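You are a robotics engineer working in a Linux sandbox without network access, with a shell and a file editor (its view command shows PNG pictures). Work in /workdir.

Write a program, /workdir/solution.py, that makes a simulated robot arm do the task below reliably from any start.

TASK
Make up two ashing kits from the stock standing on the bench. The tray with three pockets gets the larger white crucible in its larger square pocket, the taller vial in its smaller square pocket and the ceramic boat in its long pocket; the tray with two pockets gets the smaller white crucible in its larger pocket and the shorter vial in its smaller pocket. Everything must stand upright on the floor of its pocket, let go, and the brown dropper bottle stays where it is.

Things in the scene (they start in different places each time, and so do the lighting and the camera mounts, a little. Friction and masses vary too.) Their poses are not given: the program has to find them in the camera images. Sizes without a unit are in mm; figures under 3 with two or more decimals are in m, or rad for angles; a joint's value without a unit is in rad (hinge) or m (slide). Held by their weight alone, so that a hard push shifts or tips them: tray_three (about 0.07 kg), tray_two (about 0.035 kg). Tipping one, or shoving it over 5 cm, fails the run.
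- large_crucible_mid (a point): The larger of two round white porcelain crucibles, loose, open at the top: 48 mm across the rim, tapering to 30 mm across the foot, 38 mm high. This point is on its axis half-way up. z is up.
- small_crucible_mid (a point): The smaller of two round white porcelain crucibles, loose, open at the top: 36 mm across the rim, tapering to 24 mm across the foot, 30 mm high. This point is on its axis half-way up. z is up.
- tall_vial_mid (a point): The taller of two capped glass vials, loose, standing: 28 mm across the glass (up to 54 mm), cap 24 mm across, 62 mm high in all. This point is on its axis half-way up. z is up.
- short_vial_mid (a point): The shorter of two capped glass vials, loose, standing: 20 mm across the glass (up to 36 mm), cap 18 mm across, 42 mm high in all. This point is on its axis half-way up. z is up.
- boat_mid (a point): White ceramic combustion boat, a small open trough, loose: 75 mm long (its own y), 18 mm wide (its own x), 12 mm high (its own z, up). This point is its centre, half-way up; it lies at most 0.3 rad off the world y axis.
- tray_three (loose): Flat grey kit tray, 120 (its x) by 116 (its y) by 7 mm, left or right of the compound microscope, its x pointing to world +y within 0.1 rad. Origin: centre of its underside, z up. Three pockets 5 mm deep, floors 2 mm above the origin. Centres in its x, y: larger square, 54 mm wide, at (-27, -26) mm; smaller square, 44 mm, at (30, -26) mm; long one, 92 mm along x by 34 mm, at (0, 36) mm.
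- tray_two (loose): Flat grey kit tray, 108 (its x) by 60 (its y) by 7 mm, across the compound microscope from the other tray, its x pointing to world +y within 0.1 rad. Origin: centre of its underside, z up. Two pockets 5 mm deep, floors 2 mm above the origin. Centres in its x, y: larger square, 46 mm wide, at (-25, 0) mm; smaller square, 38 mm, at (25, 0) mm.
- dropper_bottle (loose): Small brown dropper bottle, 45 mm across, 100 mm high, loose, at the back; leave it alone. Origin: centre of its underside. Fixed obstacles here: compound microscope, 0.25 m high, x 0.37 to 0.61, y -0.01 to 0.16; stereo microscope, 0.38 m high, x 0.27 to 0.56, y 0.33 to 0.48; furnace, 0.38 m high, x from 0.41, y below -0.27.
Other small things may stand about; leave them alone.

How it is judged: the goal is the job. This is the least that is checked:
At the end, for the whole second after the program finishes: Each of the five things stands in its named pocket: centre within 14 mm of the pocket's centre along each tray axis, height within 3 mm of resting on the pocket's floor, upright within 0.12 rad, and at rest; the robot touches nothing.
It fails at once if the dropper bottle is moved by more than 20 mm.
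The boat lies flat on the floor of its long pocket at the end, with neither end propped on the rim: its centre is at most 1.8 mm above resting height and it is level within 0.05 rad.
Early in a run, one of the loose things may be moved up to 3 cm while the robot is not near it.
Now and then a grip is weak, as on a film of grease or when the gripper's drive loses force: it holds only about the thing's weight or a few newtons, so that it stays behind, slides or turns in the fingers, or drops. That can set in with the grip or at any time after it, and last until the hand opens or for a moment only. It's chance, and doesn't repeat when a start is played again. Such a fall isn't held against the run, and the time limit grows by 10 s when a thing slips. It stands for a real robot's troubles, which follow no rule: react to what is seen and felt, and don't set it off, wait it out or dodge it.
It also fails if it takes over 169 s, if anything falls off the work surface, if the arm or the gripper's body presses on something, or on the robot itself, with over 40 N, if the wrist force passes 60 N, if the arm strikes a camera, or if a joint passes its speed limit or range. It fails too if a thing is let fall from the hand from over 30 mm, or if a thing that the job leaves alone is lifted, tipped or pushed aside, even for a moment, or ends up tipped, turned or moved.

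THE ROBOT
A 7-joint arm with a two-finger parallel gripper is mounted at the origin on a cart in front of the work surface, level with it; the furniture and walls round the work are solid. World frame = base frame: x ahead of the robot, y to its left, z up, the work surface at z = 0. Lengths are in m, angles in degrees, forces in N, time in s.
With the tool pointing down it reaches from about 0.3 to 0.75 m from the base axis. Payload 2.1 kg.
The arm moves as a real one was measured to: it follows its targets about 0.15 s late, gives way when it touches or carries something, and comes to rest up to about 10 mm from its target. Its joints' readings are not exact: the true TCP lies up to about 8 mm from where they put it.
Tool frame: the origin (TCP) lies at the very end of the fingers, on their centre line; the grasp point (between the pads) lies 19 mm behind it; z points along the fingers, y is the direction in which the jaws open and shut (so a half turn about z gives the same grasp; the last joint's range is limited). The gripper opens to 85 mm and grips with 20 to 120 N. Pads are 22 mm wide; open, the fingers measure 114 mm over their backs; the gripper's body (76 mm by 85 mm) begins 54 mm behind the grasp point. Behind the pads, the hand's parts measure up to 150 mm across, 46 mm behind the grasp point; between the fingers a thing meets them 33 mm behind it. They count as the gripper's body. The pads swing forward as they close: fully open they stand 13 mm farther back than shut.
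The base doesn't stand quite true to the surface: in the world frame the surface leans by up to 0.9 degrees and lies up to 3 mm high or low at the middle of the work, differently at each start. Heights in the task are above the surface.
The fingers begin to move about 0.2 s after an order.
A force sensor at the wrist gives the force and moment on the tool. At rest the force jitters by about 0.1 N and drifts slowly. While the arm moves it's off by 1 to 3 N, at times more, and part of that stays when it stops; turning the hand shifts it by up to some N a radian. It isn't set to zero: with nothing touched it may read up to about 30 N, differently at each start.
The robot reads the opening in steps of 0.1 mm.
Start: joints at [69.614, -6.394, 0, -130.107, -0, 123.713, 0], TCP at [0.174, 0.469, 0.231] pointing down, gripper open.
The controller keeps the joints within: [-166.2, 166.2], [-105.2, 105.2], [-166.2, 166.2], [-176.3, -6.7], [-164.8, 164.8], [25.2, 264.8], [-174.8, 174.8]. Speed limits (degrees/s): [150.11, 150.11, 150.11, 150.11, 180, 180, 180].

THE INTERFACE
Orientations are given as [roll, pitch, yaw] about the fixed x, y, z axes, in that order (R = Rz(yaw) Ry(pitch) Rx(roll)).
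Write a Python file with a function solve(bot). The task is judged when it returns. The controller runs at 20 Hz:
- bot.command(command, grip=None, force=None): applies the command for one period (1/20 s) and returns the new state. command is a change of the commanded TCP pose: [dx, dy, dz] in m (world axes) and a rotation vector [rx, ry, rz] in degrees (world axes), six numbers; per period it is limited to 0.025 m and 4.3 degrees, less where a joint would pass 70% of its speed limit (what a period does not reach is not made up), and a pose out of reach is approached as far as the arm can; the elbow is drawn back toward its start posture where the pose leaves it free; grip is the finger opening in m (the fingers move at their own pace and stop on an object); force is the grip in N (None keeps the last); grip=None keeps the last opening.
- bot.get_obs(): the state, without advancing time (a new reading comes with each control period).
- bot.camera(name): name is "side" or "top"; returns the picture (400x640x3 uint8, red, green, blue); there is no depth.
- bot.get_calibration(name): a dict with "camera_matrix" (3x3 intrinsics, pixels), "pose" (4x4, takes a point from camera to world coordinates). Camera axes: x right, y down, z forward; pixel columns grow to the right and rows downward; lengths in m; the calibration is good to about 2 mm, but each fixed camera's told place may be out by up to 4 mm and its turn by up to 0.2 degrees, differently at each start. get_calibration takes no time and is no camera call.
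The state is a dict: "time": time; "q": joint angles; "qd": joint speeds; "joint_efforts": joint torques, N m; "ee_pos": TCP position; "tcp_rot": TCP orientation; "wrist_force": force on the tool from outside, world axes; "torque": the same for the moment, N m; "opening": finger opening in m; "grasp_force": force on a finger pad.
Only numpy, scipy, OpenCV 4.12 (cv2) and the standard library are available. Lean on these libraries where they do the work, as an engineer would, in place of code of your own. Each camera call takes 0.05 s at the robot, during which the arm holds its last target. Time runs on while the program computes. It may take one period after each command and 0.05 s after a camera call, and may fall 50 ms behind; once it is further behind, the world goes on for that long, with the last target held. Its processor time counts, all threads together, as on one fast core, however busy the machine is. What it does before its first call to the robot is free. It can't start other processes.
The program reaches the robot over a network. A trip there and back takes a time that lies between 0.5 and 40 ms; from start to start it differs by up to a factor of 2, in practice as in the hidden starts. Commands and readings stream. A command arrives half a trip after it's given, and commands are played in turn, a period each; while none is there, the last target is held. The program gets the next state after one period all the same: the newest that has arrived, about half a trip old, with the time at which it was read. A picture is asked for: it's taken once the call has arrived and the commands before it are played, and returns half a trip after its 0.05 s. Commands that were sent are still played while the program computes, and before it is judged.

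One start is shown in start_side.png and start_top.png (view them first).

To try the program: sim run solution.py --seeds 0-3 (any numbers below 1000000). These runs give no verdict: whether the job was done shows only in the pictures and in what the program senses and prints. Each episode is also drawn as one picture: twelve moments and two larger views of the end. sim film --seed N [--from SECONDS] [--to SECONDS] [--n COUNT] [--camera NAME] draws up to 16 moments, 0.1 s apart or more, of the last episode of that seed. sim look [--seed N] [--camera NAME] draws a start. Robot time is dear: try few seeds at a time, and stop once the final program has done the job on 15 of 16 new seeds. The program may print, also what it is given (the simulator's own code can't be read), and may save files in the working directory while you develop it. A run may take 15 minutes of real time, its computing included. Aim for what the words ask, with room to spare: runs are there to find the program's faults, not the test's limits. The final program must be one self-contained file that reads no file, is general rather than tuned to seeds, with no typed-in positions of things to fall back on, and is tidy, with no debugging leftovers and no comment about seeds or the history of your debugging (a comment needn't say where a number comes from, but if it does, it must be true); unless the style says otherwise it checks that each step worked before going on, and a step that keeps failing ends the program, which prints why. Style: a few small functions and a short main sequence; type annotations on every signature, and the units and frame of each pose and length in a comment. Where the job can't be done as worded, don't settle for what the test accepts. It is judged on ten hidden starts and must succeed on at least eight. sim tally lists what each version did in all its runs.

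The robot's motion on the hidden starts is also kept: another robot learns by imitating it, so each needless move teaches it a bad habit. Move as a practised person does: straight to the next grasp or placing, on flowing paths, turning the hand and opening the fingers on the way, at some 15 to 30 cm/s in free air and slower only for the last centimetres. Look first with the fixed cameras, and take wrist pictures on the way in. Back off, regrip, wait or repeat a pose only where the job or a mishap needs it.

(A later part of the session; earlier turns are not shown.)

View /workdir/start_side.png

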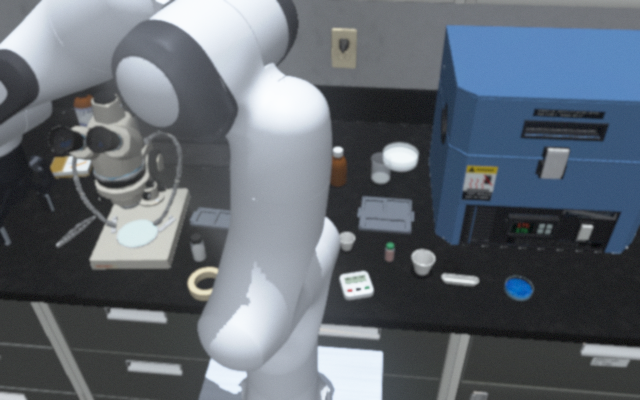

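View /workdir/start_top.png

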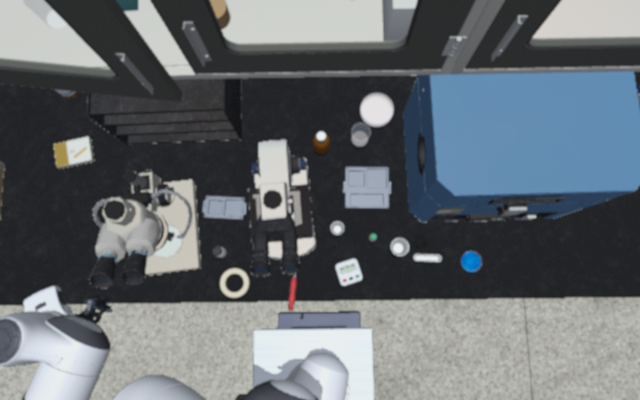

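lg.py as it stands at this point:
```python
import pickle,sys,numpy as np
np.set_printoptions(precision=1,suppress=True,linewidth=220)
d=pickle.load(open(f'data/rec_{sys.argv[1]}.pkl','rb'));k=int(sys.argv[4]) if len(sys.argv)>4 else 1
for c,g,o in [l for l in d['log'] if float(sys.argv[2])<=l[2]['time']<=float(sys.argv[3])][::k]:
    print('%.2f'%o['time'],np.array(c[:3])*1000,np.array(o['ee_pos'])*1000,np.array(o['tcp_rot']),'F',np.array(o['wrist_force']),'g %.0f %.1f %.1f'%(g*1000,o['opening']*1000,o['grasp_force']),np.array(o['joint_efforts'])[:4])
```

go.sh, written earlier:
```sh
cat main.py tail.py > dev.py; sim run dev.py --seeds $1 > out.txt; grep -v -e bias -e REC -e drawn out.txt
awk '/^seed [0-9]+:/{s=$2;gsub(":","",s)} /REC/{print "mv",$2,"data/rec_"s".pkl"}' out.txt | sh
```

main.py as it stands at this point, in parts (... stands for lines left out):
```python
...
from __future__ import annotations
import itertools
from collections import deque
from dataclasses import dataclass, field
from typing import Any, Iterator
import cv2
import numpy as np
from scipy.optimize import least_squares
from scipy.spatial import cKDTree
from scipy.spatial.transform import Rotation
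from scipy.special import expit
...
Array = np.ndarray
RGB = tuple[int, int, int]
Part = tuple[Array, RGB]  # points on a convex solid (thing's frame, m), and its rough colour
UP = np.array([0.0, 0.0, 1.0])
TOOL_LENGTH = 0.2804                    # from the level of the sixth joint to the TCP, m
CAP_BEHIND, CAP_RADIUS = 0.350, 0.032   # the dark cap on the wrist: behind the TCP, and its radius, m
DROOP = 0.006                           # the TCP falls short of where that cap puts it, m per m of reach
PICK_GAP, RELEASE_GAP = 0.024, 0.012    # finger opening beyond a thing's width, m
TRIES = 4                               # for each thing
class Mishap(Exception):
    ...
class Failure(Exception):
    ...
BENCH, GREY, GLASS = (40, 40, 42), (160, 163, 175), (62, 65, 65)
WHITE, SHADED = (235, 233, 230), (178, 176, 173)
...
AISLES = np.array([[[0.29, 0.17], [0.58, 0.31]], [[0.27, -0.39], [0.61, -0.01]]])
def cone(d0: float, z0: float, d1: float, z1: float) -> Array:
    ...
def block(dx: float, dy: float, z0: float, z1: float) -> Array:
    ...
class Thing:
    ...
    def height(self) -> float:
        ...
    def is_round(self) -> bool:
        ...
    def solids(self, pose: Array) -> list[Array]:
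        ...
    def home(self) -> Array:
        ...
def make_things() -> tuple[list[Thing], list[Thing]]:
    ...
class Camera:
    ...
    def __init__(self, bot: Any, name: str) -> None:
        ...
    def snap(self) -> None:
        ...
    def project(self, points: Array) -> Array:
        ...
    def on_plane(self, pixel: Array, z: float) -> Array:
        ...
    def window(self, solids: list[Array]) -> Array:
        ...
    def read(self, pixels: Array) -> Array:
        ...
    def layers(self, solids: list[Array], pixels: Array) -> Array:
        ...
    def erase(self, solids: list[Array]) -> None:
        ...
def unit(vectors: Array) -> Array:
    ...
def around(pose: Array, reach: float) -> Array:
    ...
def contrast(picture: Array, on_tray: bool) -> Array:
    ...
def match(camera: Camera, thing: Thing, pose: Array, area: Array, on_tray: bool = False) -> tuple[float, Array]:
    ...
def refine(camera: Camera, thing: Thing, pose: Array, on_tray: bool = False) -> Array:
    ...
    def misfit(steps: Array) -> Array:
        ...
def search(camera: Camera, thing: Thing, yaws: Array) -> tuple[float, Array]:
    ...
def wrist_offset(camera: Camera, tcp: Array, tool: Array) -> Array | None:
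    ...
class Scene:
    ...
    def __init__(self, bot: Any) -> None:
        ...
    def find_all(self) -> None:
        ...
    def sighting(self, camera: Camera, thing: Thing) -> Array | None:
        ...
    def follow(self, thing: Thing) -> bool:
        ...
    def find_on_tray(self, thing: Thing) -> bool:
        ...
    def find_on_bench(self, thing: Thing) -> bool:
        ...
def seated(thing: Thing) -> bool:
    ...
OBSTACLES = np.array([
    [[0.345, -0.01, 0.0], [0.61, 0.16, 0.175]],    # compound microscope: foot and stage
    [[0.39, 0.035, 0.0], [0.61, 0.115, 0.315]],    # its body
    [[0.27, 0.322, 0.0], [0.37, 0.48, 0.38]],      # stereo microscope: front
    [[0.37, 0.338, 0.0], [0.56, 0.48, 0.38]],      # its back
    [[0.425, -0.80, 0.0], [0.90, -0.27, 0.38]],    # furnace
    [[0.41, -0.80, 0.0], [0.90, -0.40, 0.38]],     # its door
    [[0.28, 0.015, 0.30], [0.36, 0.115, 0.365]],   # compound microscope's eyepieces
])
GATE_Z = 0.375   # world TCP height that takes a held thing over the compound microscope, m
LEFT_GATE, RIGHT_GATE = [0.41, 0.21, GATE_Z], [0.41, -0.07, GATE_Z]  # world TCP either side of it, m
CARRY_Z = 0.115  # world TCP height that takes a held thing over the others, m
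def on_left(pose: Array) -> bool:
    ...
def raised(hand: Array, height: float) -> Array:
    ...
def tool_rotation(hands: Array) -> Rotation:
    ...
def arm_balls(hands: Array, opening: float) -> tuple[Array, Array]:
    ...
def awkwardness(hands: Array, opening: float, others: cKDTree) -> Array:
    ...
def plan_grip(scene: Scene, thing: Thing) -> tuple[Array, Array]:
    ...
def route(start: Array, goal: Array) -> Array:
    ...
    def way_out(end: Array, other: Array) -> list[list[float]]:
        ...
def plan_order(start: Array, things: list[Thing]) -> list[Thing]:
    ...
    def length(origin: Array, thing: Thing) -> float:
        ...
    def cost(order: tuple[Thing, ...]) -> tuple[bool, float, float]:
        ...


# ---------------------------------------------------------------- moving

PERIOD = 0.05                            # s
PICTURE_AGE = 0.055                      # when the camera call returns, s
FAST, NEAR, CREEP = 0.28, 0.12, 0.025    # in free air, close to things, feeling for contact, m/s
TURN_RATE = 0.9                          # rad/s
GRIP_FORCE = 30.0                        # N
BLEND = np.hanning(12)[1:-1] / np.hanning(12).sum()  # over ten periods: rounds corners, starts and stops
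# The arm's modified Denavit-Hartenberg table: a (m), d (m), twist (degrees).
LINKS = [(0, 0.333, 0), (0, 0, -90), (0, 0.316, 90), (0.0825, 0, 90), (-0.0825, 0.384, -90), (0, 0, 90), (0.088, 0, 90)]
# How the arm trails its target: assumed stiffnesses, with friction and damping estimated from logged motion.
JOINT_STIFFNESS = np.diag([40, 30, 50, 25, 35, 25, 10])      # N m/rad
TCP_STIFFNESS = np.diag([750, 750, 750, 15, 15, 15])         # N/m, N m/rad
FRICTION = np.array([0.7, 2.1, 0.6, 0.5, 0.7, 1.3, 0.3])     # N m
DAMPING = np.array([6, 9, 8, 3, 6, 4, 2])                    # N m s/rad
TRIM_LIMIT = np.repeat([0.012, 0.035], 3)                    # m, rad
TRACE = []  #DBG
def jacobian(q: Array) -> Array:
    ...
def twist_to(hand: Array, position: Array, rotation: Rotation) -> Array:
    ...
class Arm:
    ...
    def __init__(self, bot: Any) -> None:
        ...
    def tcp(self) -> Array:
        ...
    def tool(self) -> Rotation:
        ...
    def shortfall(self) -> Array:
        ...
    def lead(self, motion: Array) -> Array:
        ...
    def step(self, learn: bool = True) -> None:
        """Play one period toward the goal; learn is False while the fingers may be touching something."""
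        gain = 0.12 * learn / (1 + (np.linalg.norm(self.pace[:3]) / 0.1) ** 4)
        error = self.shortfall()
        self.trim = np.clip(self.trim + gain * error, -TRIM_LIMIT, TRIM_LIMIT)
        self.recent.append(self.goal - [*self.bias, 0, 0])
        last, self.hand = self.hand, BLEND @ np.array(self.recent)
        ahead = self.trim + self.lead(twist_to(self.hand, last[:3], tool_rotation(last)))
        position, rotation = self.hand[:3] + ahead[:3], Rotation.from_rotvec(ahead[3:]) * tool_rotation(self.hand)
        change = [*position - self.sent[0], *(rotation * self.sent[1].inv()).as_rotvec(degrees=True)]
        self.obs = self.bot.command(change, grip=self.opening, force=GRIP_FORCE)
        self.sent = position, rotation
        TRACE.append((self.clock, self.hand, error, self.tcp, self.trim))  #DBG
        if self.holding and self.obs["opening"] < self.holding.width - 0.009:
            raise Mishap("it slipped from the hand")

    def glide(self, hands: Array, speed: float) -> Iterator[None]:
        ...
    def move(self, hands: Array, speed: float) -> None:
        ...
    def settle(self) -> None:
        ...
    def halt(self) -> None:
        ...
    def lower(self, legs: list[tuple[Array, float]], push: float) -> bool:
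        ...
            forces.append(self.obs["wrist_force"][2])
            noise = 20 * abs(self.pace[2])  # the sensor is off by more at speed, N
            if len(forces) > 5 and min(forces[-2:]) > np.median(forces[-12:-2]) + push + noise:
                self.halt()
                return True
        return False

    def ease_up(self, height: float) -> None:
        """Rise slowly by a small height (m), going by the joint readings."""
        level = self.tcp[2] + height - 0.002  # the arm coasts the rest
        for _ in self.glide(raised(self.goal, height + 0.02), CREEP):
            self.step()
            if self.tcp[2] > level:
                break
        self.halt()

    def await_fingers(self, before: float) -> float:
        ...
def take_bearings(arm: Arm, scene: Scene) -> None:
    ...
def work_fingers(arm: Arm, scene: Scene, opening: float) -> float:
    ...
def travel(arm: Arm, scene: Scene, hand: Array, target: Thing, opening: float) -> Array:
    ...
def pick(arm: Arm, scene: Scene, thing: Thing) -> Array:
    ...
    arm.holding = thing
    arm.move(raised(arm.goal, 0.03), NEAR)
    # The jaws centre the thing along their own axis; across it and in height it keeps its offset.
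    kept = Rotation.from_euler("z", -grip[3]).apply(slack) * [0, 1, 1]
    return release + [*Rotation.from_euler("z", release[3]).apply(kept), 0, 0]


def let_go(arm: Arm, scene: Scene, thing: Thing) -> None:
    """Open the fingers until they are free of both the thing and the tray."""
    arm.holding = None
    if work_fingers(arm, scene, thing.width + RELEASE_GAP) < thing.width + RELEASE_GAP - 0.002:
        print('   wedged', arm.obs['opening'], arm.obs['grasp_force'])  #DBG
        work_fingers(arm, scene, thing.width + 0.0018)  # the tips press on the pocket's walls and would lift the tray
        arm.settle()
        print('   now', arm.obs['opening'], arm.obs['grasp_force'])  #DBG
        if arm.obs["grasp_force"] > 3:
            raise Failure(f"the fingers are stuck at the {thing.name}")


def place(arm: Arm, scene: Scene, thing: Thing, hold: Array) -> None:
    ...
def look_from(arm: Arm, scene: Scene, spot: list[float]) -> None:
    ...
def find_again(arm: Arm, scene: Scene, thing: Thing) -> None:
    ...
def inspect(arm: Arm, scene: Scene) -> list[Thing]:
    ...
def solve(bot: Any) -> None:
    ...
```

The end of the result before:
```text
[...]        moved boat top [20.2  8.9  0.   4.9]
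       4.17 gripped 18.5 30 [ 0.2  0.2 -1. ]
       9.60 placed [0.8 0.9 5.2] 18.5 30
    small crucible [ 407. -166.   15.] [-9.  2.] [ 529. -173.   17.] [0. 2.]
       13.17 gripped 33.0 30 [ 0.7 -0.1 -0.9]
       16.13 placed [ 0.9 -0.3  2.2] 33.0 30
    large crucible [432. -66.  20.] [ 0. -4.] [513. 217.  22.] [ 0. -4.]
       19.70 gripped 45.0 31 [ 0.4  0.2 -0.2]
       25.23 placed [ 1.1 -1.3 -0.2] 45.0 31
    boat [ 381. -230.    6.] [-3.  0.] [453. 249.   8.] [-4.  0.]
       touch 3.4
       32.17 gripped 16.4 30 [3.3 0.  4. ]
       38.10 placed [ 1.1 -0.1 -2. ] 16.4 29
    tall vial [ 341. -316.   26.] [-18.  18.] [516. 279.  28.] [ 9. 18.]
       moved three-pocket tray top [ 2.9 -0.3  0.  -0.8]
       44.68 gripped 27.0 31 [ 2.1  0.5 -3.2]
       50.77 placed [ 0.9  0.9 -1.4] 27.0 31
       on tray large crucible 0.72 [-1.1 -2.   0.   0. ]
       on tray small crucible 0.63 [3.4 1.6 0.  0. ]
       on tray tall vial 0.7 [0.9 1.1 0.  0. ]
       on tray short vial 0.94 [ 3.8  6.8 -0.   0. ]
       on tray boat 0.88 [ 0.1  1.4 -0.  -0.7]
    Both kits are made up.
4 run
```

```bash
cd /workdir && python lg.py 10 3.7 5.9 | cut -c1-130; python lg.py 11 4.0 6.2 2| cut -c1-130; python lg.py 10 29.9 35.4 4| cut -c1-130
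```

```text
3.74 [ 0.   0.1 -1.3] [354.3 253.3   7.7] [179.9  -1.9  84.1] F [ 2.7 12.4  7.9] g 42 42.0 0.0 [ -1.1 -27.2  -0.2  15.2]
3.79 [ 0.   0.1 -1.4] [354.3 253.3   7. ] [179.9  -2.   84.1] F [ 2.4 12.3  7.8] g 42 42.0 0.0 [ -1.1 -27.2  -0.1  15.2]
3.84 [-0.   0.1 -1.4] [354.3 253.5   6.2] [179.9  -2.   84.1] F [-1.4  7.2 26.3] g 42 42.0 10.0 [ -1.1 -26.7  -0.   15. ]
3.89 [-0.   0.1 -1.5] [354.4 253.4   6.2] [180.   -2.1  84.1] F [-2.7  8.4 23.6] g 42 42.0 8.1 [ -0.9 -26.1   0.2  14.9]
3.94 [-4.5 -2.  14.5] [354.4 253.4   6.2] [-180.    -2.2   84.1] F [-2.9  8.2 24.9] g 42 42.0 8.6 [ -0.8 -25.5   0.5  14.6]
3.99 [-0.7 -0.2  1.8] [354.4 253.4   6.3] [-179.9   -2.2   84. ] F [-2.7  8.7 21.9] g 42 42.0 7.3 [ -0.2 -27.8   0.   15.2]
4.04 [-1.7 -0.8  4.5] [354.7 253.6   6.6] [-180.    -2.3   84. ] F [ 2.7 12.4  7.7] g 42 42.0 0.0 [ -0.2 -30.8  -0.3  15.8]
4.09 [-0.6 -0.1  0.8] [355.4 254.2   7.1] [180.   -2.3  84. ] F [ 2.6 12.6  7.2] g 42 42.0 0.0 [ -0.2 -31.7  -0.3  15.8]
4.14 [-0.6 -0.1  0.5] [356.1 254.9   8. ] [179.9  -2.4  84.1] F [ 2.6 12.7  6.8] g 42 42.0 0.0 [ -0.2 -31.9  -0.5  15.7]
4.19 [-0.6 -0.4  0.6] [356.3 255.6   9.3] [179.9  -2.4  84.1] F [ 2.6 12.6  7.3] g 42 42.0 0.0 [ -0.3 -31.4  -0.5  15.4]
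4.24 [ 4.1  1.9 -5.9] [356.2 256.2  10.8] [179.9  -2.4  84.2] F [ 2.3 12.7  7.4] g 0 42.0 0.0 [ -0.5 -30.8  -0.4  15.1]
4.42 [0. 0. 0.] [356.2 257.2  12.9] [179.9  -2.4  84.2] F [ 2.5 12.5  7.2] g 0 40.6 0.0 [ -1.2 -28.7  -0.1  14.5]
4.47 [0. 0. 0.] [356.2 257.1  12.9] [179.9  -2.4  84.2] F [ 2.3 12.3  7.4] g 0 33.6 0.0 [ -1.2 -28.7   0.   14.5]
4.52 [0. 0. 0.] [356.2 257.1  12.9] [179.9  -2.4  84.2] F [ 2.3 12.4  7.4] g 0 26.2 0.0 [ -1.2 -28.7   0.1  14.6]
4.57 [0. 0. 0.] [356.2 257.1  12.9] [179.9  -2.4  84.2] F [ 2.7 12.3  7.1] g 0 18.8 0.3 [ -1.2 -28.7   0.1  14.5]
4.62 [0. 0. 0.] [356.2 257.1  12.9] [179.9  -2.5  84.2] F [ 2.4 12.7  9.7] g 0 16.4 29.5 [ -1.1 -28.7   0.2  14.5]
4.67 [0. 0. 0.] [356.2 257.1  12.9] [179.9  -2.5  84.2] F [ 2.3 12.5 11.6] g 0 16.4 29.6 [ -1.1 -28.7   0.2  14.6]
4.72 [-0.9 -0.7  1.1] [356.2 257.1  12.9] [179.9  -2.5  84.2] F [ 2.1 12.  12.2] g 0 16.4 29.7 [ -1.1 -28.7   0.2  14.5]
4.77 [-2.6 -1.6  5.2] [356.2 257.2  12.9] [179.9  -2.5  84.2] F [ 2.3 12.7  9.1] g 0 16.4 29.7 [ -1.1 -29.    0.1  14.5]
4.82 [-1.1 -0.6  0.3] [356.2 257.1  12.9] [180.   -2.5  84.3] F [ 2.2 12.9  9.6] g 0 16.4 29.7 [ -1.1 -30.2  -0.1  14.9]
4.87 [-1.  -0.9  1. ] [356.  256.8  12.8] [180.   -2.4  84.3] F [ 2.5 12.7  7.1] g 0 17.6 6.2 [ -1.  -31.3   0.1  15.3]
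4.92 [-0.7 -0.7  1.8] [355.5 256.3  12.9] [-180.    -2.2   84.3] F [ 2.2 12.5  7. ] g 0 17.8 2.4 [ -1.  -31.3   0.1  15. ]
4.97 [-0.7 -0.7  2.7] [355.2 256.   13.3] [-179.9   -2.    84.2] F [ 2.4 12.5  6.7] g 0 17.8 2.4 [ -1.1 -31.5  -0.   14.8]
5.02 [-0.6 -0.6  3.7] [354.8 255.8  14.1] [-179.9   -1.9   84.2] F [ 2.1 12.3  6.7] g 0 17.8 2.4 [ -1.2 -31.7  -0.1  14.8]
5.07 [-0.6 -0.6  4.7] [354.4 255.7  15.4] [-179.9   -1.7   84.2] F [ 2.6 12.   6.5] g 0 17.8 2.3 [ -1.2 -32.1  -0.3  15. ]
5.12 [-0.7 -0.7  5.8] [354.1 255.7  17.3] [-179.8   -1.6   84.2] F [ 2.  12.2  5.9] g 0 17.8 2.3 [ -1.3 -32.4  -0.4  15.2]
5.17 [-0.7 -0.8  7.1] [353.8 255.7  20.1] [-179.8   -1.5   84.2] F [ 1.8 12.4  6.4] g 0 17.8 1.6 [ -1.2 -32.5  -0.5  15.5]
5.22 [-0.8 -0.8  8.4] [353.6 255.8  24.1] [-179.8   -1.4   84.1] F [ 2.2 12.4  6.4] g 0 10.9 0.0 [ -1.2 -32.6  -0.6  15.7]
5.27 [-0.8 -0.8  9.7] [353.5 255.9  29.2] [-179.7   -1.4   84.1] F [ 2.4 12.5  6.4] g 0 2.9 0.0 [ -1.2 -32.6  -0.6  16.1]
5.32 [-0.7 -0.7 10.8] [353.3 256.   35.7] [-179.7   -1.4   84.1] F [ 2.9 11.8  6.4] g 0 0.1 0.0 [ -1.2 -32.5  -0.6  16.5]
5.37 [-0.4 -0.4 11.4] [353.1 256.1  43.6] [-179.6   -1.3   84.1] F [ 2.9 12.7  5.6] g 0 0.0 0.0 [ -1.2 -32.1  -0.4  17. ]
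5.42 [ 0.1 -0.  11.3] [353.  256.2  53.1] [-179.6   -1.3   84.1] F [ 3.  12.5  4.6] g 0 0.0 0.0 [ -1.2 -31.4  -0.2  17.4]
5.47 [ 0.4  0.3 10.5] [352.8 256.2  63.9] [-179.6   -1.3   84.1] F [ 2.3 11.9  6.4] g 0 0.0 0.0 [ -1.2 -30.2   0.1  17.9]
5.52 [1.4 0.6 9.4] [352.6 256.2  75.8] [-179.6   -1.4   84.1] F [ 2.7 13.2  6.8] g 0 0.0 0.0 [ -1.3 -28.6   0.4  18.3]
5.57 [2.  0.5 8.3] [352.5 256.   88.3] [-179.6   -1.6   84.1] F [ 2.3 12.9  7.3] g 0 0.0 0.0 [ -1.2 -26.6   0.7  18.8]
5.62 [ 1.  -0.4  7.3] [352.1 255.7 100.7] [-179.7   -1.8   84.1] F [ 1.9 13.6  7.5] g 0 0.0 0.0 [ -1.3 -24.7   0.9  19.6]
5.67 [0.2 0.2 6.3] [351.8 255.2 112.3] [-179.7   -2.1   84. ] F [ 2.6 12.9  8. ] g 0 0.0 0.0 [ -1.4 -23.    0.9  19.7]
5.72 [-0.2  0.   5.8] [351.8 254.5 122.8] [-179.7   -2.3   84. ] F [ 2.5 12.4  8.3] g 0 0.0 0.0 [ -1.1 -21.9   1.2  19.7]
5.77 [-0.4 -0.5  5.9] [351.9 253.8 131.7] [-179.7   -2.5   84. ] F [ 2.4 12.6  7.9] g 0 0.0 0.0 [ -0.7 -21.4   1.6  19.9]
5.82 [-0.4 -0.9  6.5] [351.6 253.  138.8] [-179.7   -2.6   84. ] F [ 2.5 11.9  7.7] g 0 0.0 0.0 [ -0.7 -21.5   1.7  20.4]
5.87 [ 0.1 -1.3  7.5] [351.1 252.5 144.6] [-179.7   -2.6   84. ] F [ 2.8 12.5  7.3] g 0 0.0 0.0 [ -0.8 -22.1   1.6  21.2]
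4.00 [ 0.   0.1 -1.4] [356.6 247.8  -2.2] [180.   -4.1 102.6] F [-5.   3.6 -4. ] g 42 42.0 0.0 [ -0.6 -28.3   0.2  14.9]
4.10 [ 0.   0.  -1.4] [356.9 248.1  -3. ] [179.9  -4.2 102.5] F [-13.   -1.8  12.7] g 42 42.0 8.4 [ -0.4 -26.5   0.8  14.5]
4.20 [-0.7 -0.3  1.8] [356.9 248.1  -3. ] [-180.    -4.3  102.3] F [-12.9  -1.7  12.8] g 42 42.0 8.8 [  0.3 -28.1   0.3  14.8]
4.30 [-0.8 -0.   0.8] [357.6 248.7  -2. ] [179.9  -4.4 102.4] F [-5.4  3.2 -5. ] g 42 42.0 0.0 [ -0.  -31.8  -0.4  15.2]
4.40 [-0.3 -0.2  0.5] [358.8 250.1  -0.3] [179.7  -4.4 102.6] F [-5.   3.6 -4.3] g 42 42.0 0.0 [ -0.3 -31.9  -0.7  14.8]
4.50 [ 4.1  1.7 -6. ] [358.7 251.2   1.8] [179.8  -4.3 102.7] F [-5.4  3.4 -4.4] g 0 42.0 0.0 [ -0.8 -31.3  -0.8  14.4]
4.72 [ 0. -0.  0.] [359.5 250.5   3.1] [179.8  -4.2 102.6] F [-5.4  3.4 -4.7] g 0 33.6 0.0 [ -0.5 -29.4   0.7  14.1]
4.83 [0. 0. 0.] [359.6 250.2   3. ] [179.8  -4.3 102.6] F [-5.   3.6 -4.7] g 0 18.8 0.3 [ -0.6 -29.3   0.6  14.1]
4.92 [0. 0. 0.] [359.7 250.3   3.1] [179.8  -4.3 102.7] F [-5.3  3.4  0.4] g 0 16.4 29.7 [ -0.5 -29.4   0.7  14.1]
5.03 [-2.7 -1.2  5.4] [359.7 250.3   3.1] [179.8  -4.3 102.8] F [-5.4  3.3  0.2] g 0 16.4 29.6 [ -0.5 -29.6   0.6  14. ]
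5.12 [-0.9 -0.7  1.1] [359.6 250.1   3.1] [179.8  -4.2 102.8] F [-5.5  3.8 -4.4] g 0 17.4 7.8 [ -0.5 -31.9   0.5  14.6]
5.22 [-0.8 -0.6  2.9] [359.  249.6   3.8] [-180.    -4.   102.8] F [-5.2  3.7 -4.9] g 0 18.0 0.9 [ -0.5 -32.2   0.4  14.1]
5.33 [-0.7 -0.6  4.8] [358.1 249.6   6. ] [-179.8   -3.7  102.7] F [-5.5  3.6 -5. ] g 0 18.0 0.9 [ -0.6 -32.8  -0.   14.4]
5.42 [-0.8 -0.7  7. ] [357.2 250.1  11. ] [-179.6   -3.6  102.7] F [-5.1  3.6 -4.8] g 0 18.0 0.2 [ -0.7 -33.2  -0.6  14.9]
5.53 [-0.8 -0.8  9.5] [356.4 250.9  20.3] [-179.6   -3.6  102.6] F [-4.7  3.9 -5.1] g 0 7.0 0.0 [ -0.8 -33.1  -1.1  15.6]
5.62 [-0.4 -0.4 10.9] [355.9 251.4  34.7] [-179.5   -3.5  102.6] F [-5.5  3.7 -5.6] g 0 0.0 0.0 [ -0.8 -32.5  -0.9  16.4]
5.72 [ 0.4  0.2 10.1] [355.7 251.4  54.5] [-179.4   -3.5  102.6] F [-5.9  2.3 -5.1] g 0 0.0 0.0 [ -0.7 -30.7  -0.6  17.1]
5.83 [1.3 0.2 8. ] [355.7 251.5  78.2] [-179.5   -3.7  102.6] F [-5.5  2.8 -4.8] g 0 0.0 0.0 [ -0.8 -27.3  -0.2  17.3]
5.92 [ 0.6 -0.2  6.3] [355.4 251.  101.5] [-179.8   -4.1  102.6] F [-4.5  4.1 -4. ] g 0 0.0 0.0 [ -0.9 -23.8   0.1  18.2]
6.03 [-0.5 -0.4  5.9] [354.6 249.1 119.7] [-179.9   -4.4  102.5] F [-5.3  2.9 -4. ] g 0 0.0 0.0 [ -0.5 -22.3   0.8  19.5]
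6.12 [-0.1 -1.   7.6] [353.5 246.9 132.3] [-179.8   -4.5  102.5] F [-5.   2.9 -3.7] g 0 0.0 0.0 [ -0.3 -23.    1.6  21. ]
29.91 [ 0. -0.  0.] [434.9 -76.5  14.3] [-179.9    3.9   90. ] F [ 2.2 12.3  7.2] g 0 44.3 0.0 [  0.7 -28.5  -0.8  15.8]
30.11 [-0.7  0.1  1.6] [435.5 -76.7  14.6] [-179.9    4.    90. ] F [ 2.2 12.4  7.3] g 0 33.0 29.8 [  0.7 -28.3  -0.8  15.6]
30.31 [-1.6 -0.1  2.3] [436.6 -76.7  15.7] [180.    4.   90.1] F [ 2.7 12.5  6.6] g 0 33.0 29.8 [  0.2 -33.1  -0.3  16.6]
30.51 [-1.   0.3  5.3] [437.5 -78.3  26. ] [-180.     4.1   89.9] F [ 2.6 12.7  6.3] g 0 33.0 29.8 [ -0.1 -31.9  -0.1  15.5]
30.71 [-0.9  0.4  9.8] [435.9 -80.3  44.9] [-179.7    4.1   89.8] F [ 2.4 12.6  6.4] g 0 33.0 29.8 [  0.6 -32.1   0.9  17. ]
30.91 [-0.7  0.8 12.3] [434.1 -80.8  80.1] [-179.5    4.    89.8] F [ 2.2 12.4  5.6] g 0 33.0 29.8 [  0.9 -30.3   0.8  19.3]
31.11 [-1.3  0.4 13. ] [430.5 -78.5 131.2] [-179.8    4.1   89.8] F [ 3.  12.7  5.6] g 0 33.0 29.8 [  0.7 -25.5   0.5  21.9]
31.31 [-1.1  0.4 12.9] [425.6 -76.1 186.4] [-180.     4.2   89.8] F [ 2.7 12.8  7.1] g 0 33.0 29.8 [  0.7 -22.3   0.4  23.2]
31.51 [-0.9  0.4 12.9] [419.2 -74.8 238.8] [179.9   4.2  89.8] F [ 1.6 11.5  7.3] g 0 33.0 29.8 [  0.8 -20.    0.4  24.8]
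31.71 [-0.4 -0.  13.2] [414.4 -72.9 291. ] [179.8   4.3  89.8] F [ 3.2 12.9  6.5] g 0 33.0 29.8 [  0.7 -18.5   0.2  25.6]
31.91 [0.2 5.8 7.8] [411.7 -70.9 343.2] [179.5   4.5  89.6] F [ 2.5 11.8  8.2] g 0 33.0 29.8 [  1.1 -17.1   1.2  24.9]
32.11 [ 0.1 13.6 -0.1] [411.9 -51.8 380.1] [178.6   4.8  88.9] F [ 1.7 10.8  9.2] g 0 33.0 29.8 [  3.6 -14.7   3.1  22.5]
32.31 [ 1.7 13.7  0.6] [410.9   3.3 382.4] [178.5   5.1  88.9] F [ 2.8 12.1  6.6] g 0 33.0 29.8 [  0.8 -14.3  -1.6  24.5]
32.51 [ 0.2 14.  -0.3] [410.   58.3 379.2] [179.    5.4  88.9] F [ 1.6 12.8  7. ] g 0 33.0 29.8 [  0.6 -11.2  -2.6  25.1]
32.77 [ 2.  14.7 -1. ] [418.8 126.1 371.8] [-179.2    5.2   88.9] F [ 2.4 14.2  6.7] g 0 33.0 29.8 [ -1.2 -18.9  -5.   25.5]
32.98 [ 2.1  8.9 -4.7] [419.4 165.5 371.9] [-179.3    5.2   89.1] F [ 3.3 10.4  7.4] g 0 33.0 29.8 [  2.4 -18.   -0.7  24.3]
33.17 [  4.4   0.8 -12.9] [418.7 214.  359.1] [179.3   4.7  90.3] F [ 0.  14.3  8.9] g 0 33.0 29.8 [ -3.8 -14.8  -7.4  20.7]
33.38 [  4.6   0.5 -13.6] [436.3 219.1 312.8] [179.3   4.4  90.2] F [ 1.7 13.2  8. ] g 0 33.0 29.8 [  0.4 -19.8  -3.3  23. ]
33.58 [  4.5   0.5 -13.7] [456.2 217.6 254.2] [179.9   4.3  90.1] F [ 2.3 11.9  6.7] g 0 33.0 29.8 [  1.4 -25.   -1.5  23.3]
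33.77 [  4.3   0.1 -13.4] [472.8 220.9 201.3] [-179.9    4.4   90.1] F [ 2.  12.1  7. ] g 0 33.0 29.8 [  0.5 -27.4  -1.1  22.1]
33.98 [ 1.5  0.1 -9.5] [488.5 221.1 148.6] [-179.9    4.2   90.1] F [ 2.2 13.1  6.7] g 0 32.5 29.8 [  0.8 -31.8   0.4  22. ]
34.17 [-0.  -0.1 -6. ] [497.4 220.5 103.8] [-179.9    3.9   90. ] F [ 2.1 12.2  6.5] g 0 32.5 29.8 [  1.7 -36.4   2.1  22. ]
34.43 [-0.2 -0.3 -5.6] [499.5 223.7  78.2] [179.9   3.9  90.1] F [ 2.4 12.4  7.3] g 0 32.5 29.8 [  0.5 -34.7   1.   19.4]
34.63 [-0.7  0.1 -4.3] [499.5 222.2  63.1] [179.8   4.   90.1] F [ 3.  12.8  7.7] g 0 32.5 29.8 [  0.9 -34.2   1.4  18.2]
34.83 [ 0.1  0.  -2.8] [496.9 222.   41.7] [-179.9    3.9   90.1] F [ 2.6 11.7  5.7] g 0 32.5 29.8 [  0.9 -37.2   1.5  18.8]
35.03 [ 0.3 -0.1 -1.5] [496.1 222.6  29.6] [-179.8    3.9   90.1] F [ 2.  12.5  6.8] g 0 32.5 29.8 [  0.6 -37.1   1.2  18.9]
35.23 [ 0.2  0.  -1.1] [496.8 221.5  24.7] [-180.     4.    90.1] F [ 1.4 12.1 10.8] g 0 32.5 29.9 [  0.7 -35.8   0.9  18.5]
```

```bash
cd /workdir && python - <<'E'
s=open('main.py').read()
def rep(a,b):
    global s
    assert s.count(a)==1,a
    s=s.replace(a,b)
rep("height - 0.002  # the arm","height - 0.0035  # the arm")
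rep('''        position, rotation = self.hand[:3] + ahead[:3], Rotation.from_rotvec(ahead[3:]) * tool_rotation(self.hand)
        change = [*position - self.sent[0], *(rotation * self.sent[1].inv()).as_rotvec(degrees=True)]
        self.obs = self.bot.command(change, grip=self.opening, force=GRIP_FORCE)
        self.sent = position, rotation
''','''        shift = self.hand[:3] + ahead[:3] - self.sent[0]
        shift *= MAX_STEP / max(np.linalg.norm(shift), MAX_STEP)
        rotation = Rotation.from_rotvec(ahead[3:]) * tool_rotation(self.hand)
        turn = (rotation * self.sent[1].inv()).as_rotvec(degrees=True)
        self.obs = self.bot.command([*shift, *turn], grip=self.opening, force=GRIP_FORCE)
        self.sent = self.sent[0] + shift, rotation
''')
rep('''TURN_RATE = 0.9 ''','''MAX_STEP = 0.02                          # in a period, within the controller's limit, m
TURN_RATE = 0.9 ''')
rep('''    def ease_up(''','''    def lift(self) -> bool:
        """Set off up to the carrying height; stop and return False if the grip goes weak."""
        top = raised(self.goal, CARRY_Z - self.goal[2])
        for _ in itertools.chain(self.glide(raised(self.goal, 0.03), NEAR), self.glide(top, FAST)):
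            self.step()
            if self.obs["grasp_force"] < GRIP_FORCE / 4:
                self.halt()
                return False
        return True

    def ease_up(''')
a=s.index("def pick(");b=s.index("def let_go(")
s=s[:a]+'''def grasp(arm: Arm, scene: Scene, thing: Thing, grip: Array) -> Array:
    """Go down to the hand pose grip and close on the thing; returns the TCP less that pose (world, m)."""
    if thing.is_round:
        if arm.lower([(grip, NEAR / 2)], 4.0) and arm.tcp[2] > grip[2] + 0.008:
            raise Mishap("a finger came down on it")
    else:  # the boat is too low to grip by sight alone: feel for its ground, then clear a pocket's rim
        if not arm.lower([(raised(grip, 0.012), NEAR), (raised(grip, -0.025), CREEP)], 1.5):
            raise Mishap("the fingers did not meet the bench")
        print('   touch', round(arm.tcp[2]*1000, 1))  #DBG
        arm.ease_up(0.0085 if thing.pose[2] < 0.001 else 0.005)  # on the tray they have met the rim itself
    width = work_fingers(arm, scene, 0.0)
    print(f"   {arm.obs['time']:.2f} gripped", round(width*1000, 1), round(arm.obs['grasp_force']), ((arm.tcp + arm.bias - grip[:3])*1000).round(1))  #DBG
    if not -0.006 < width - thing.width < 0.002:
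        raise Mishap(f"the fingers closed to {width * 1000:.0f} mm")
    return arm.tcp + arm.bias - grip[:3]


def pick(arm: Arm, scene: Scene, thing: Thing) -> Array:
    """Grip and lift a thing; returns the hand pose that will set it down, less its home position."""
    grip, release = plan_grip(scene, thing)
    print(thing.name, (grip[:3]*1000).round(), np.degrees(grip[3:]).round(), (release[:3]*1000).round(), np.degrees(release[3:]).round())  #DBG
    release[:3] -= thing.home()[:3]
    grip = travel(arm, scene, grip, thing, thing.width + PICK_GAP)
    arm.move(raised(grip, thing.height - thing.hold + 0.015), NEAR)
    take_bearings(arm, scene)
    for _ in range(TRIES):
        slack = grasp(arm, scene, thing, grip)
        if arm.lift():
            arm.holding = thing
            # The jaws centre the thing along their own axis; across it and in height it keeps its offset.
            kept = Rotation.from_euler("z", -grip[3]).apply(slack) * [0, 1, 1]
            return release + [*Rotation.from_euler("z", release[3]).apply(kept), 0, 0]
        print(f"{thing.name}: the grip went weak")
        arm.lower([(raised(grip, slack[2]), NEAR / 2)], 2.0)
        work_fingers(arm, scene, thing.width + PICK_GAP)
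    raise Mishap("the grip keeps going weak")


'''+s[b:]
open('main.py','w').write(s)
E
sh go.sh 13-18
```

```text
seed 13: ran (48.03 s, 0.57 s of it while the program computed)
    small crucible [365. 252.  15.] [-18.   2.] [512. 225.  17.] [0. 2.]
       moved short vial top [ 14.2 -20.2   0.    0. ]
       4.19 gripped 33.0 30 [ 0.3  0.1 -0.2]
       7.41 placed [ 0.1  1.  -0.5] 33.0 30
    large crucible [ 345. -324.   20.] [18. -6.] [ 563. -190.   22.] [ 0. -6.]
       13.87 gripped 44.7 31 [ 0.7 -0.2 -0.1]
       17.57 placed [ 0.9 -0.6  3.2] 44.4 31
    boat [ 407. -168.    6.] [-13.   2.] [ 502. -160.    8.] [-2.  2.]
       touch 2.2
       22.00 gripped 16.4 29 [ 2.3 -0.3  3.7]
       25.12 placed [ 1.2 -0.1 -0.1] 16.4 30
    tall vial [425. -75.  26.] [ 9. 14.] [ 565. -129.   28.] [ 0. 14.]
       28.77 gripped 26.7 30 [ 0.1 -0.1 -1.6]
    tall vial: the grip went weak
       30.98 gripped 26.5 30 [2.4 0.7 8.2]
       34.08 placed [ 1.5 -0.4 -0.6] 26.5 30
    short vial [ 377. -261.   17.] [-36.  20.] [510. 279.  19.] [ 9. 20.]
       38.29 gripped 18.6 31 [ 0.9 -0.4 -1.2]
       44.23 placed [ 1.2 -0.1  1.9] 18.6 32
       on tray large crucible 0.69 [-1.2  1.   0.   0. ]
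       on tray small crucible 0.76 [1.  3.7 0.  0. ]
       on tray tall vial 0.74 [2.8 3.6 0.  0. ]
       on tray short vial 0.97 [ 3. -1. -0.  0.]
       on tray boat 0.94 [ 2.7 -0.2 -0.   9.3]
    Both kits are made up.
seed 14: ran (55.37 s, 0.43 s of it while the program computed)
    short vial [344. 249.  17.] [-18.   4.] [ 540. -129.   19.] [0. 4.]
       4.18 gripped 18.5 31 [ 0.4 -0.4 -0.7]
       moved two-pocket tray top [-14.7   5.    0.    2. ]
       9.70 placed [1.5 0.8 4.1] 18.5 31
    boat [431. -68.   6.] [-12.  16.] [459. 255.   8.] [ 4. 16.]
       touch 3.1
       13.92 gripped 16.2 29 [ 3.4 -0.9  4.3]
       19.74 placed [ 1.4 -0.2 -0.9] 16.2 30
    large crucible [ 335. -307.   20.] [9. 0.] [523. 231.  22.] [-9.  0.]
       26.26 gripped 45.0 31 [ 1.  -0.1 -0.4]
       32.29 placed [ 1.5 -1.5 -0.7] 45.0 31
    small crucible [ 368. -238.   15.] [ 9. -6.] [ 527. -176.   17.] [ 0. -6.]
       38.62 gripped 32.9 30 [ 0.2 -0.1  0.1]
       42.08 placed [ 0.4 -0.1 -0.5] 33.8 14
    tall vial [ 402. -148.   26.] [-27.  22.] [518. 293.  28.] [ 9. 22.]
       45.78 gripped 26.7 31 [ 0.3 -1.  -1.2]
       51.52 placed [ 1.2 -0.  -0.4] 26.7 31
       on tray large crucible 0.69 [-2.3 -0.3  0.   0. ]
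       on tray small crucible 0.68 [2.7 0.2 0.  0. ]
       on tray tall vial 0.45 [-0.7  4.3  0.   0. ]
       on tray short vial 0.94 [ 2.3  7.  -0.   0. ]
       on tray boat 0.76 [ 1.1 -1.6 -0.  10.9]
    Both kits are made up.
seed 15: ran (45.21 s, 0.38 s of it while the program computed)
    short vial [356. 253.  17.] [27. 16.] [495. 275.  19.] [ 9. 16.]
       moved tall vial top [-12.1 -23.3  -0.    0. ]
       4.19 gripped 18.6 31 [ 1.3  1.  -1.6]
       7.31 placed [1.1 1.8 1.9] 18.6 31
    large crucible [ 371. -246.   20.] [ 9. -8.] [ 561. -181.   22.] [ 0. -8.]
       13.71 gripped 45.0 31 [ 0.4 -0.4  0. ]
       17.12 placed [ 0.2 -0.2  2.8] 45.0 31
    boat [ 395. -161.    6.] [-9.  4.] [ 502. -146.    8.] [-5.  4.]
       touch -2.4
       21.69 gripped 16.2 30 [ 3.  -0.2 -0.6]
       24.86 placed [ 0.9 -0.5  1.2] 16.2 30
    tall vial [418. -94.  26.] [ 0. 14.] [ 566. -119.   28.] [ 0. 14.]
       28.47 gripped 26.6 30 [ 0.3  0.1 -1.4]
       31.48 placed [ 0.6 -0.8  1.1] 26.6 30
    small crucible [ 342. -307.   15.] [18. -2.] [494. 220.  17.] [ 0. -2.]
       35.85 gripped 32.9 30 [ 0.4 -0.3 -0.5]
       41.58 placed [ 0.4 -1.2  7. ] 32.9 30
       on tray large crucible 0.61 [0.3 0.1 0.  0. ]
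       on tray small crucible 0.79 [-1.8 -4.4  0.   0. ]
       on tray tall vial 0.67 [1.  2.4 0.  0. ]
       on tray short vial 0.94 [ 1.4  3.7 -0.   0. ]
       on tray boat 0.65 [-0.3  1.8 -0.   6.7]
    Both kits are made up.
seed 16: ran (54.4 s, 0.37 s of it while the program computed)
    large crucible [352. 251.  20.] [-18.  -2.] [521. 209.  22.] [ 0. -2.]
       4.03 gripped 44.8 31 [ 0.6  0.4 -0.1]
       6.68 placed [-0.7 -1.3 12. ] 44.3 31
    small crucible [421. -77.  15.] [-9. -2.] [ 538. -188.   17.] [ 0. -2.]
       12.77 gripped 32.9 30 [ 0.4 -0.  -0.2]
       15.93 placed [1.1 0.2 1.6] 32.9 30
    short vial [ 393. -169.   17.] [0. 4.] [ 534. -136.   19.] [0. 4.]
       19.59 gripped 18.6 32 [-0.  -0.4 -1.2]
       22.80 placed [ 1.8 -0.3  0.3] 18.6 32
    boat [ 367. -237.    6.] [6. 0.] [460. 239.   8.] [-2.  0.]
       touch 6.0
       27.40 gripped 16.4 30 [ 2.5 -0.6  8.4]
       33.13 placed [ 0.9 -0.4  2.5] 16.4 30
    tall vial [ 340. -321.   26.] [-18.  16.] [522. 271.  28.] [ 9. 16.]
       39.77 gripped 26.9 35 [ 1.3  0.8 -3.2]
       45.78 placed [ 1.  -0.3  2.1] 26.9 35
       on tray large crucible 0.62 [-3.9 17.   0.   0. ]
       on tray small crucible 0.55 [ 2.3  0.4 -0.   0. ]
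       on tray tall vial 0.27 [  -1.2   13.     0.  -149.2]
       on tray short vial 0.97 [ 3.4  0.3 -0.   0. ]
       on tray boat 0.53 [  -4.2   20.3   -0.  -132.7]
       on bench tall vial 0.56 [362. 227.  -0.   0.]
       on tray tall vial 0.26 [  -1.2   13.     0.  -149.2]
       on bench tall vial 0.5 [304. 229.  -0.   0.]
    Stopped: the tall vial is not standing anywhere in sight.
seed 17: ran (45.24 s, 0.34 s of it while the program computed)
    small crucible [357. 251.  15.] [-18.   2.] [481. 225.  17.] [0. 2.]
       4.12 gripped 33.1 30 [ 0.3  0.2 -0.2]
       7.22 placed [0.2 0.8 0.9] 33.1 30
    large crucible [421. -73.  20.] [-9. -2.] [ 564. -189.   22.] [ 0. -2.]
       13.30 gripped 45.0 31 [ 0.8 -0.2 -0.3]
       16.52 placed [1.  0.4 0.6] 45.0 31
    boat [ 398. -172.    6.] [-5.  0.] [ 503. -160.    8.] [-2.  0.]
       touch 0.9
       20.99 gripped 16.4 29 [ 2.2 -0.3  2.7]
       24.10 placed [1.3 0.4 1.2] 16.4 30
    tall vial [ 369. -233.   26.] [ 9. -2.] [ 566. -132.   28.] [ 0. -2.]
       28.02 gripped 26.7 30 [ 0.3  0.  -0.9]
       31.38 placed [ 0.4 -0.5  3. ] 26.7 31
    short vial [ 324. -312.   17.] [-9. 18.] [479. 279.  19.] [ 9. 18.]
       35.84 gripped 18.5 31 [ 1.5 -0.3 -1.8]
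       41.62 placed [0.3 0.6 8.3] 18.5 31
       on tray large crucible 0.69 [1.4 1.6 0.  0. ]
       on tray small crucible 0.59 [0.5 3.9 0.  0. ]
       on tray tall vial 0.6 [1.2 0.  0.  0. ]
       on tray short vial 0.95 [ 2.8 -0.9 -0.   0. ]
       on tray boat 0.83 [ 1.5  0.2 -0.   6. ]
    Both kits are made up.
seed 18: ran (49.82 s, 0.45 s of it while the program computed)
    small crucible [428. -66.  15.] [18. -2.] [ 535. -175.   17.] [ 0. -2.]
       moved short vial top [16.5 -1.6  0.   0. ]
       6.16 gripped 32.9 30 [-0.4  0.  -0.9]
       9.32 placed [1.2 1.2 2.3] 32.9 30
    large crucible [ 372. -228.   20.] [ 0. -2.] [534. 226.  22.] [ 0. -2.]
       13.24 gripped 45.1 31 [ 0.3 -0.3 -0.3]
       18.88 placed [ 1.3 -1.6  4.3] 45.1 31
    short vial [ 345. -312.   17.] [18.  4.] [ 534. -123.   19.] [0. 4.]
       25.45 gripped 18.6 31 [ 1.4  0.3 -1.4]
       29.17 placed [ 0.6 -0.7  3.5] 18.6 31
    boat [ 404. -158.    6.] [ 4. 12.] [475. 260.   8.] [-5. 12.]
       touch 3.4
       33.42 gripped 16.2 30 [ 3.3 -0.4  4.8]
       39.06 placed [0.5 0.1 3. ] 16.2 29
    tall vial [347. 256.  26.] [27. 18.] [538. 288.  28.] [ 9. 18.]
       42.83 gripped 26.7 30 [ 0.7  0.3 -1.3]
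       45.94 placed [0.8 0.8 3.9] 26.7 31
       on tray large crucible 0.65 [ 0.4 -1.1  0.   0. ]
       on tray small crucible 0.67 [ 1.9 -0.3  0.   0. ]
       on tray tall vial 0.52 [3.4 0.7 0.  0. ]
       on tray short vial 0.93 [ 1.8 -0.9 -0.   0. ]
       on tray boat 0.86 [ 1.1 -0.  -0.  23.4]
    Both kits are made up.
6 run
```

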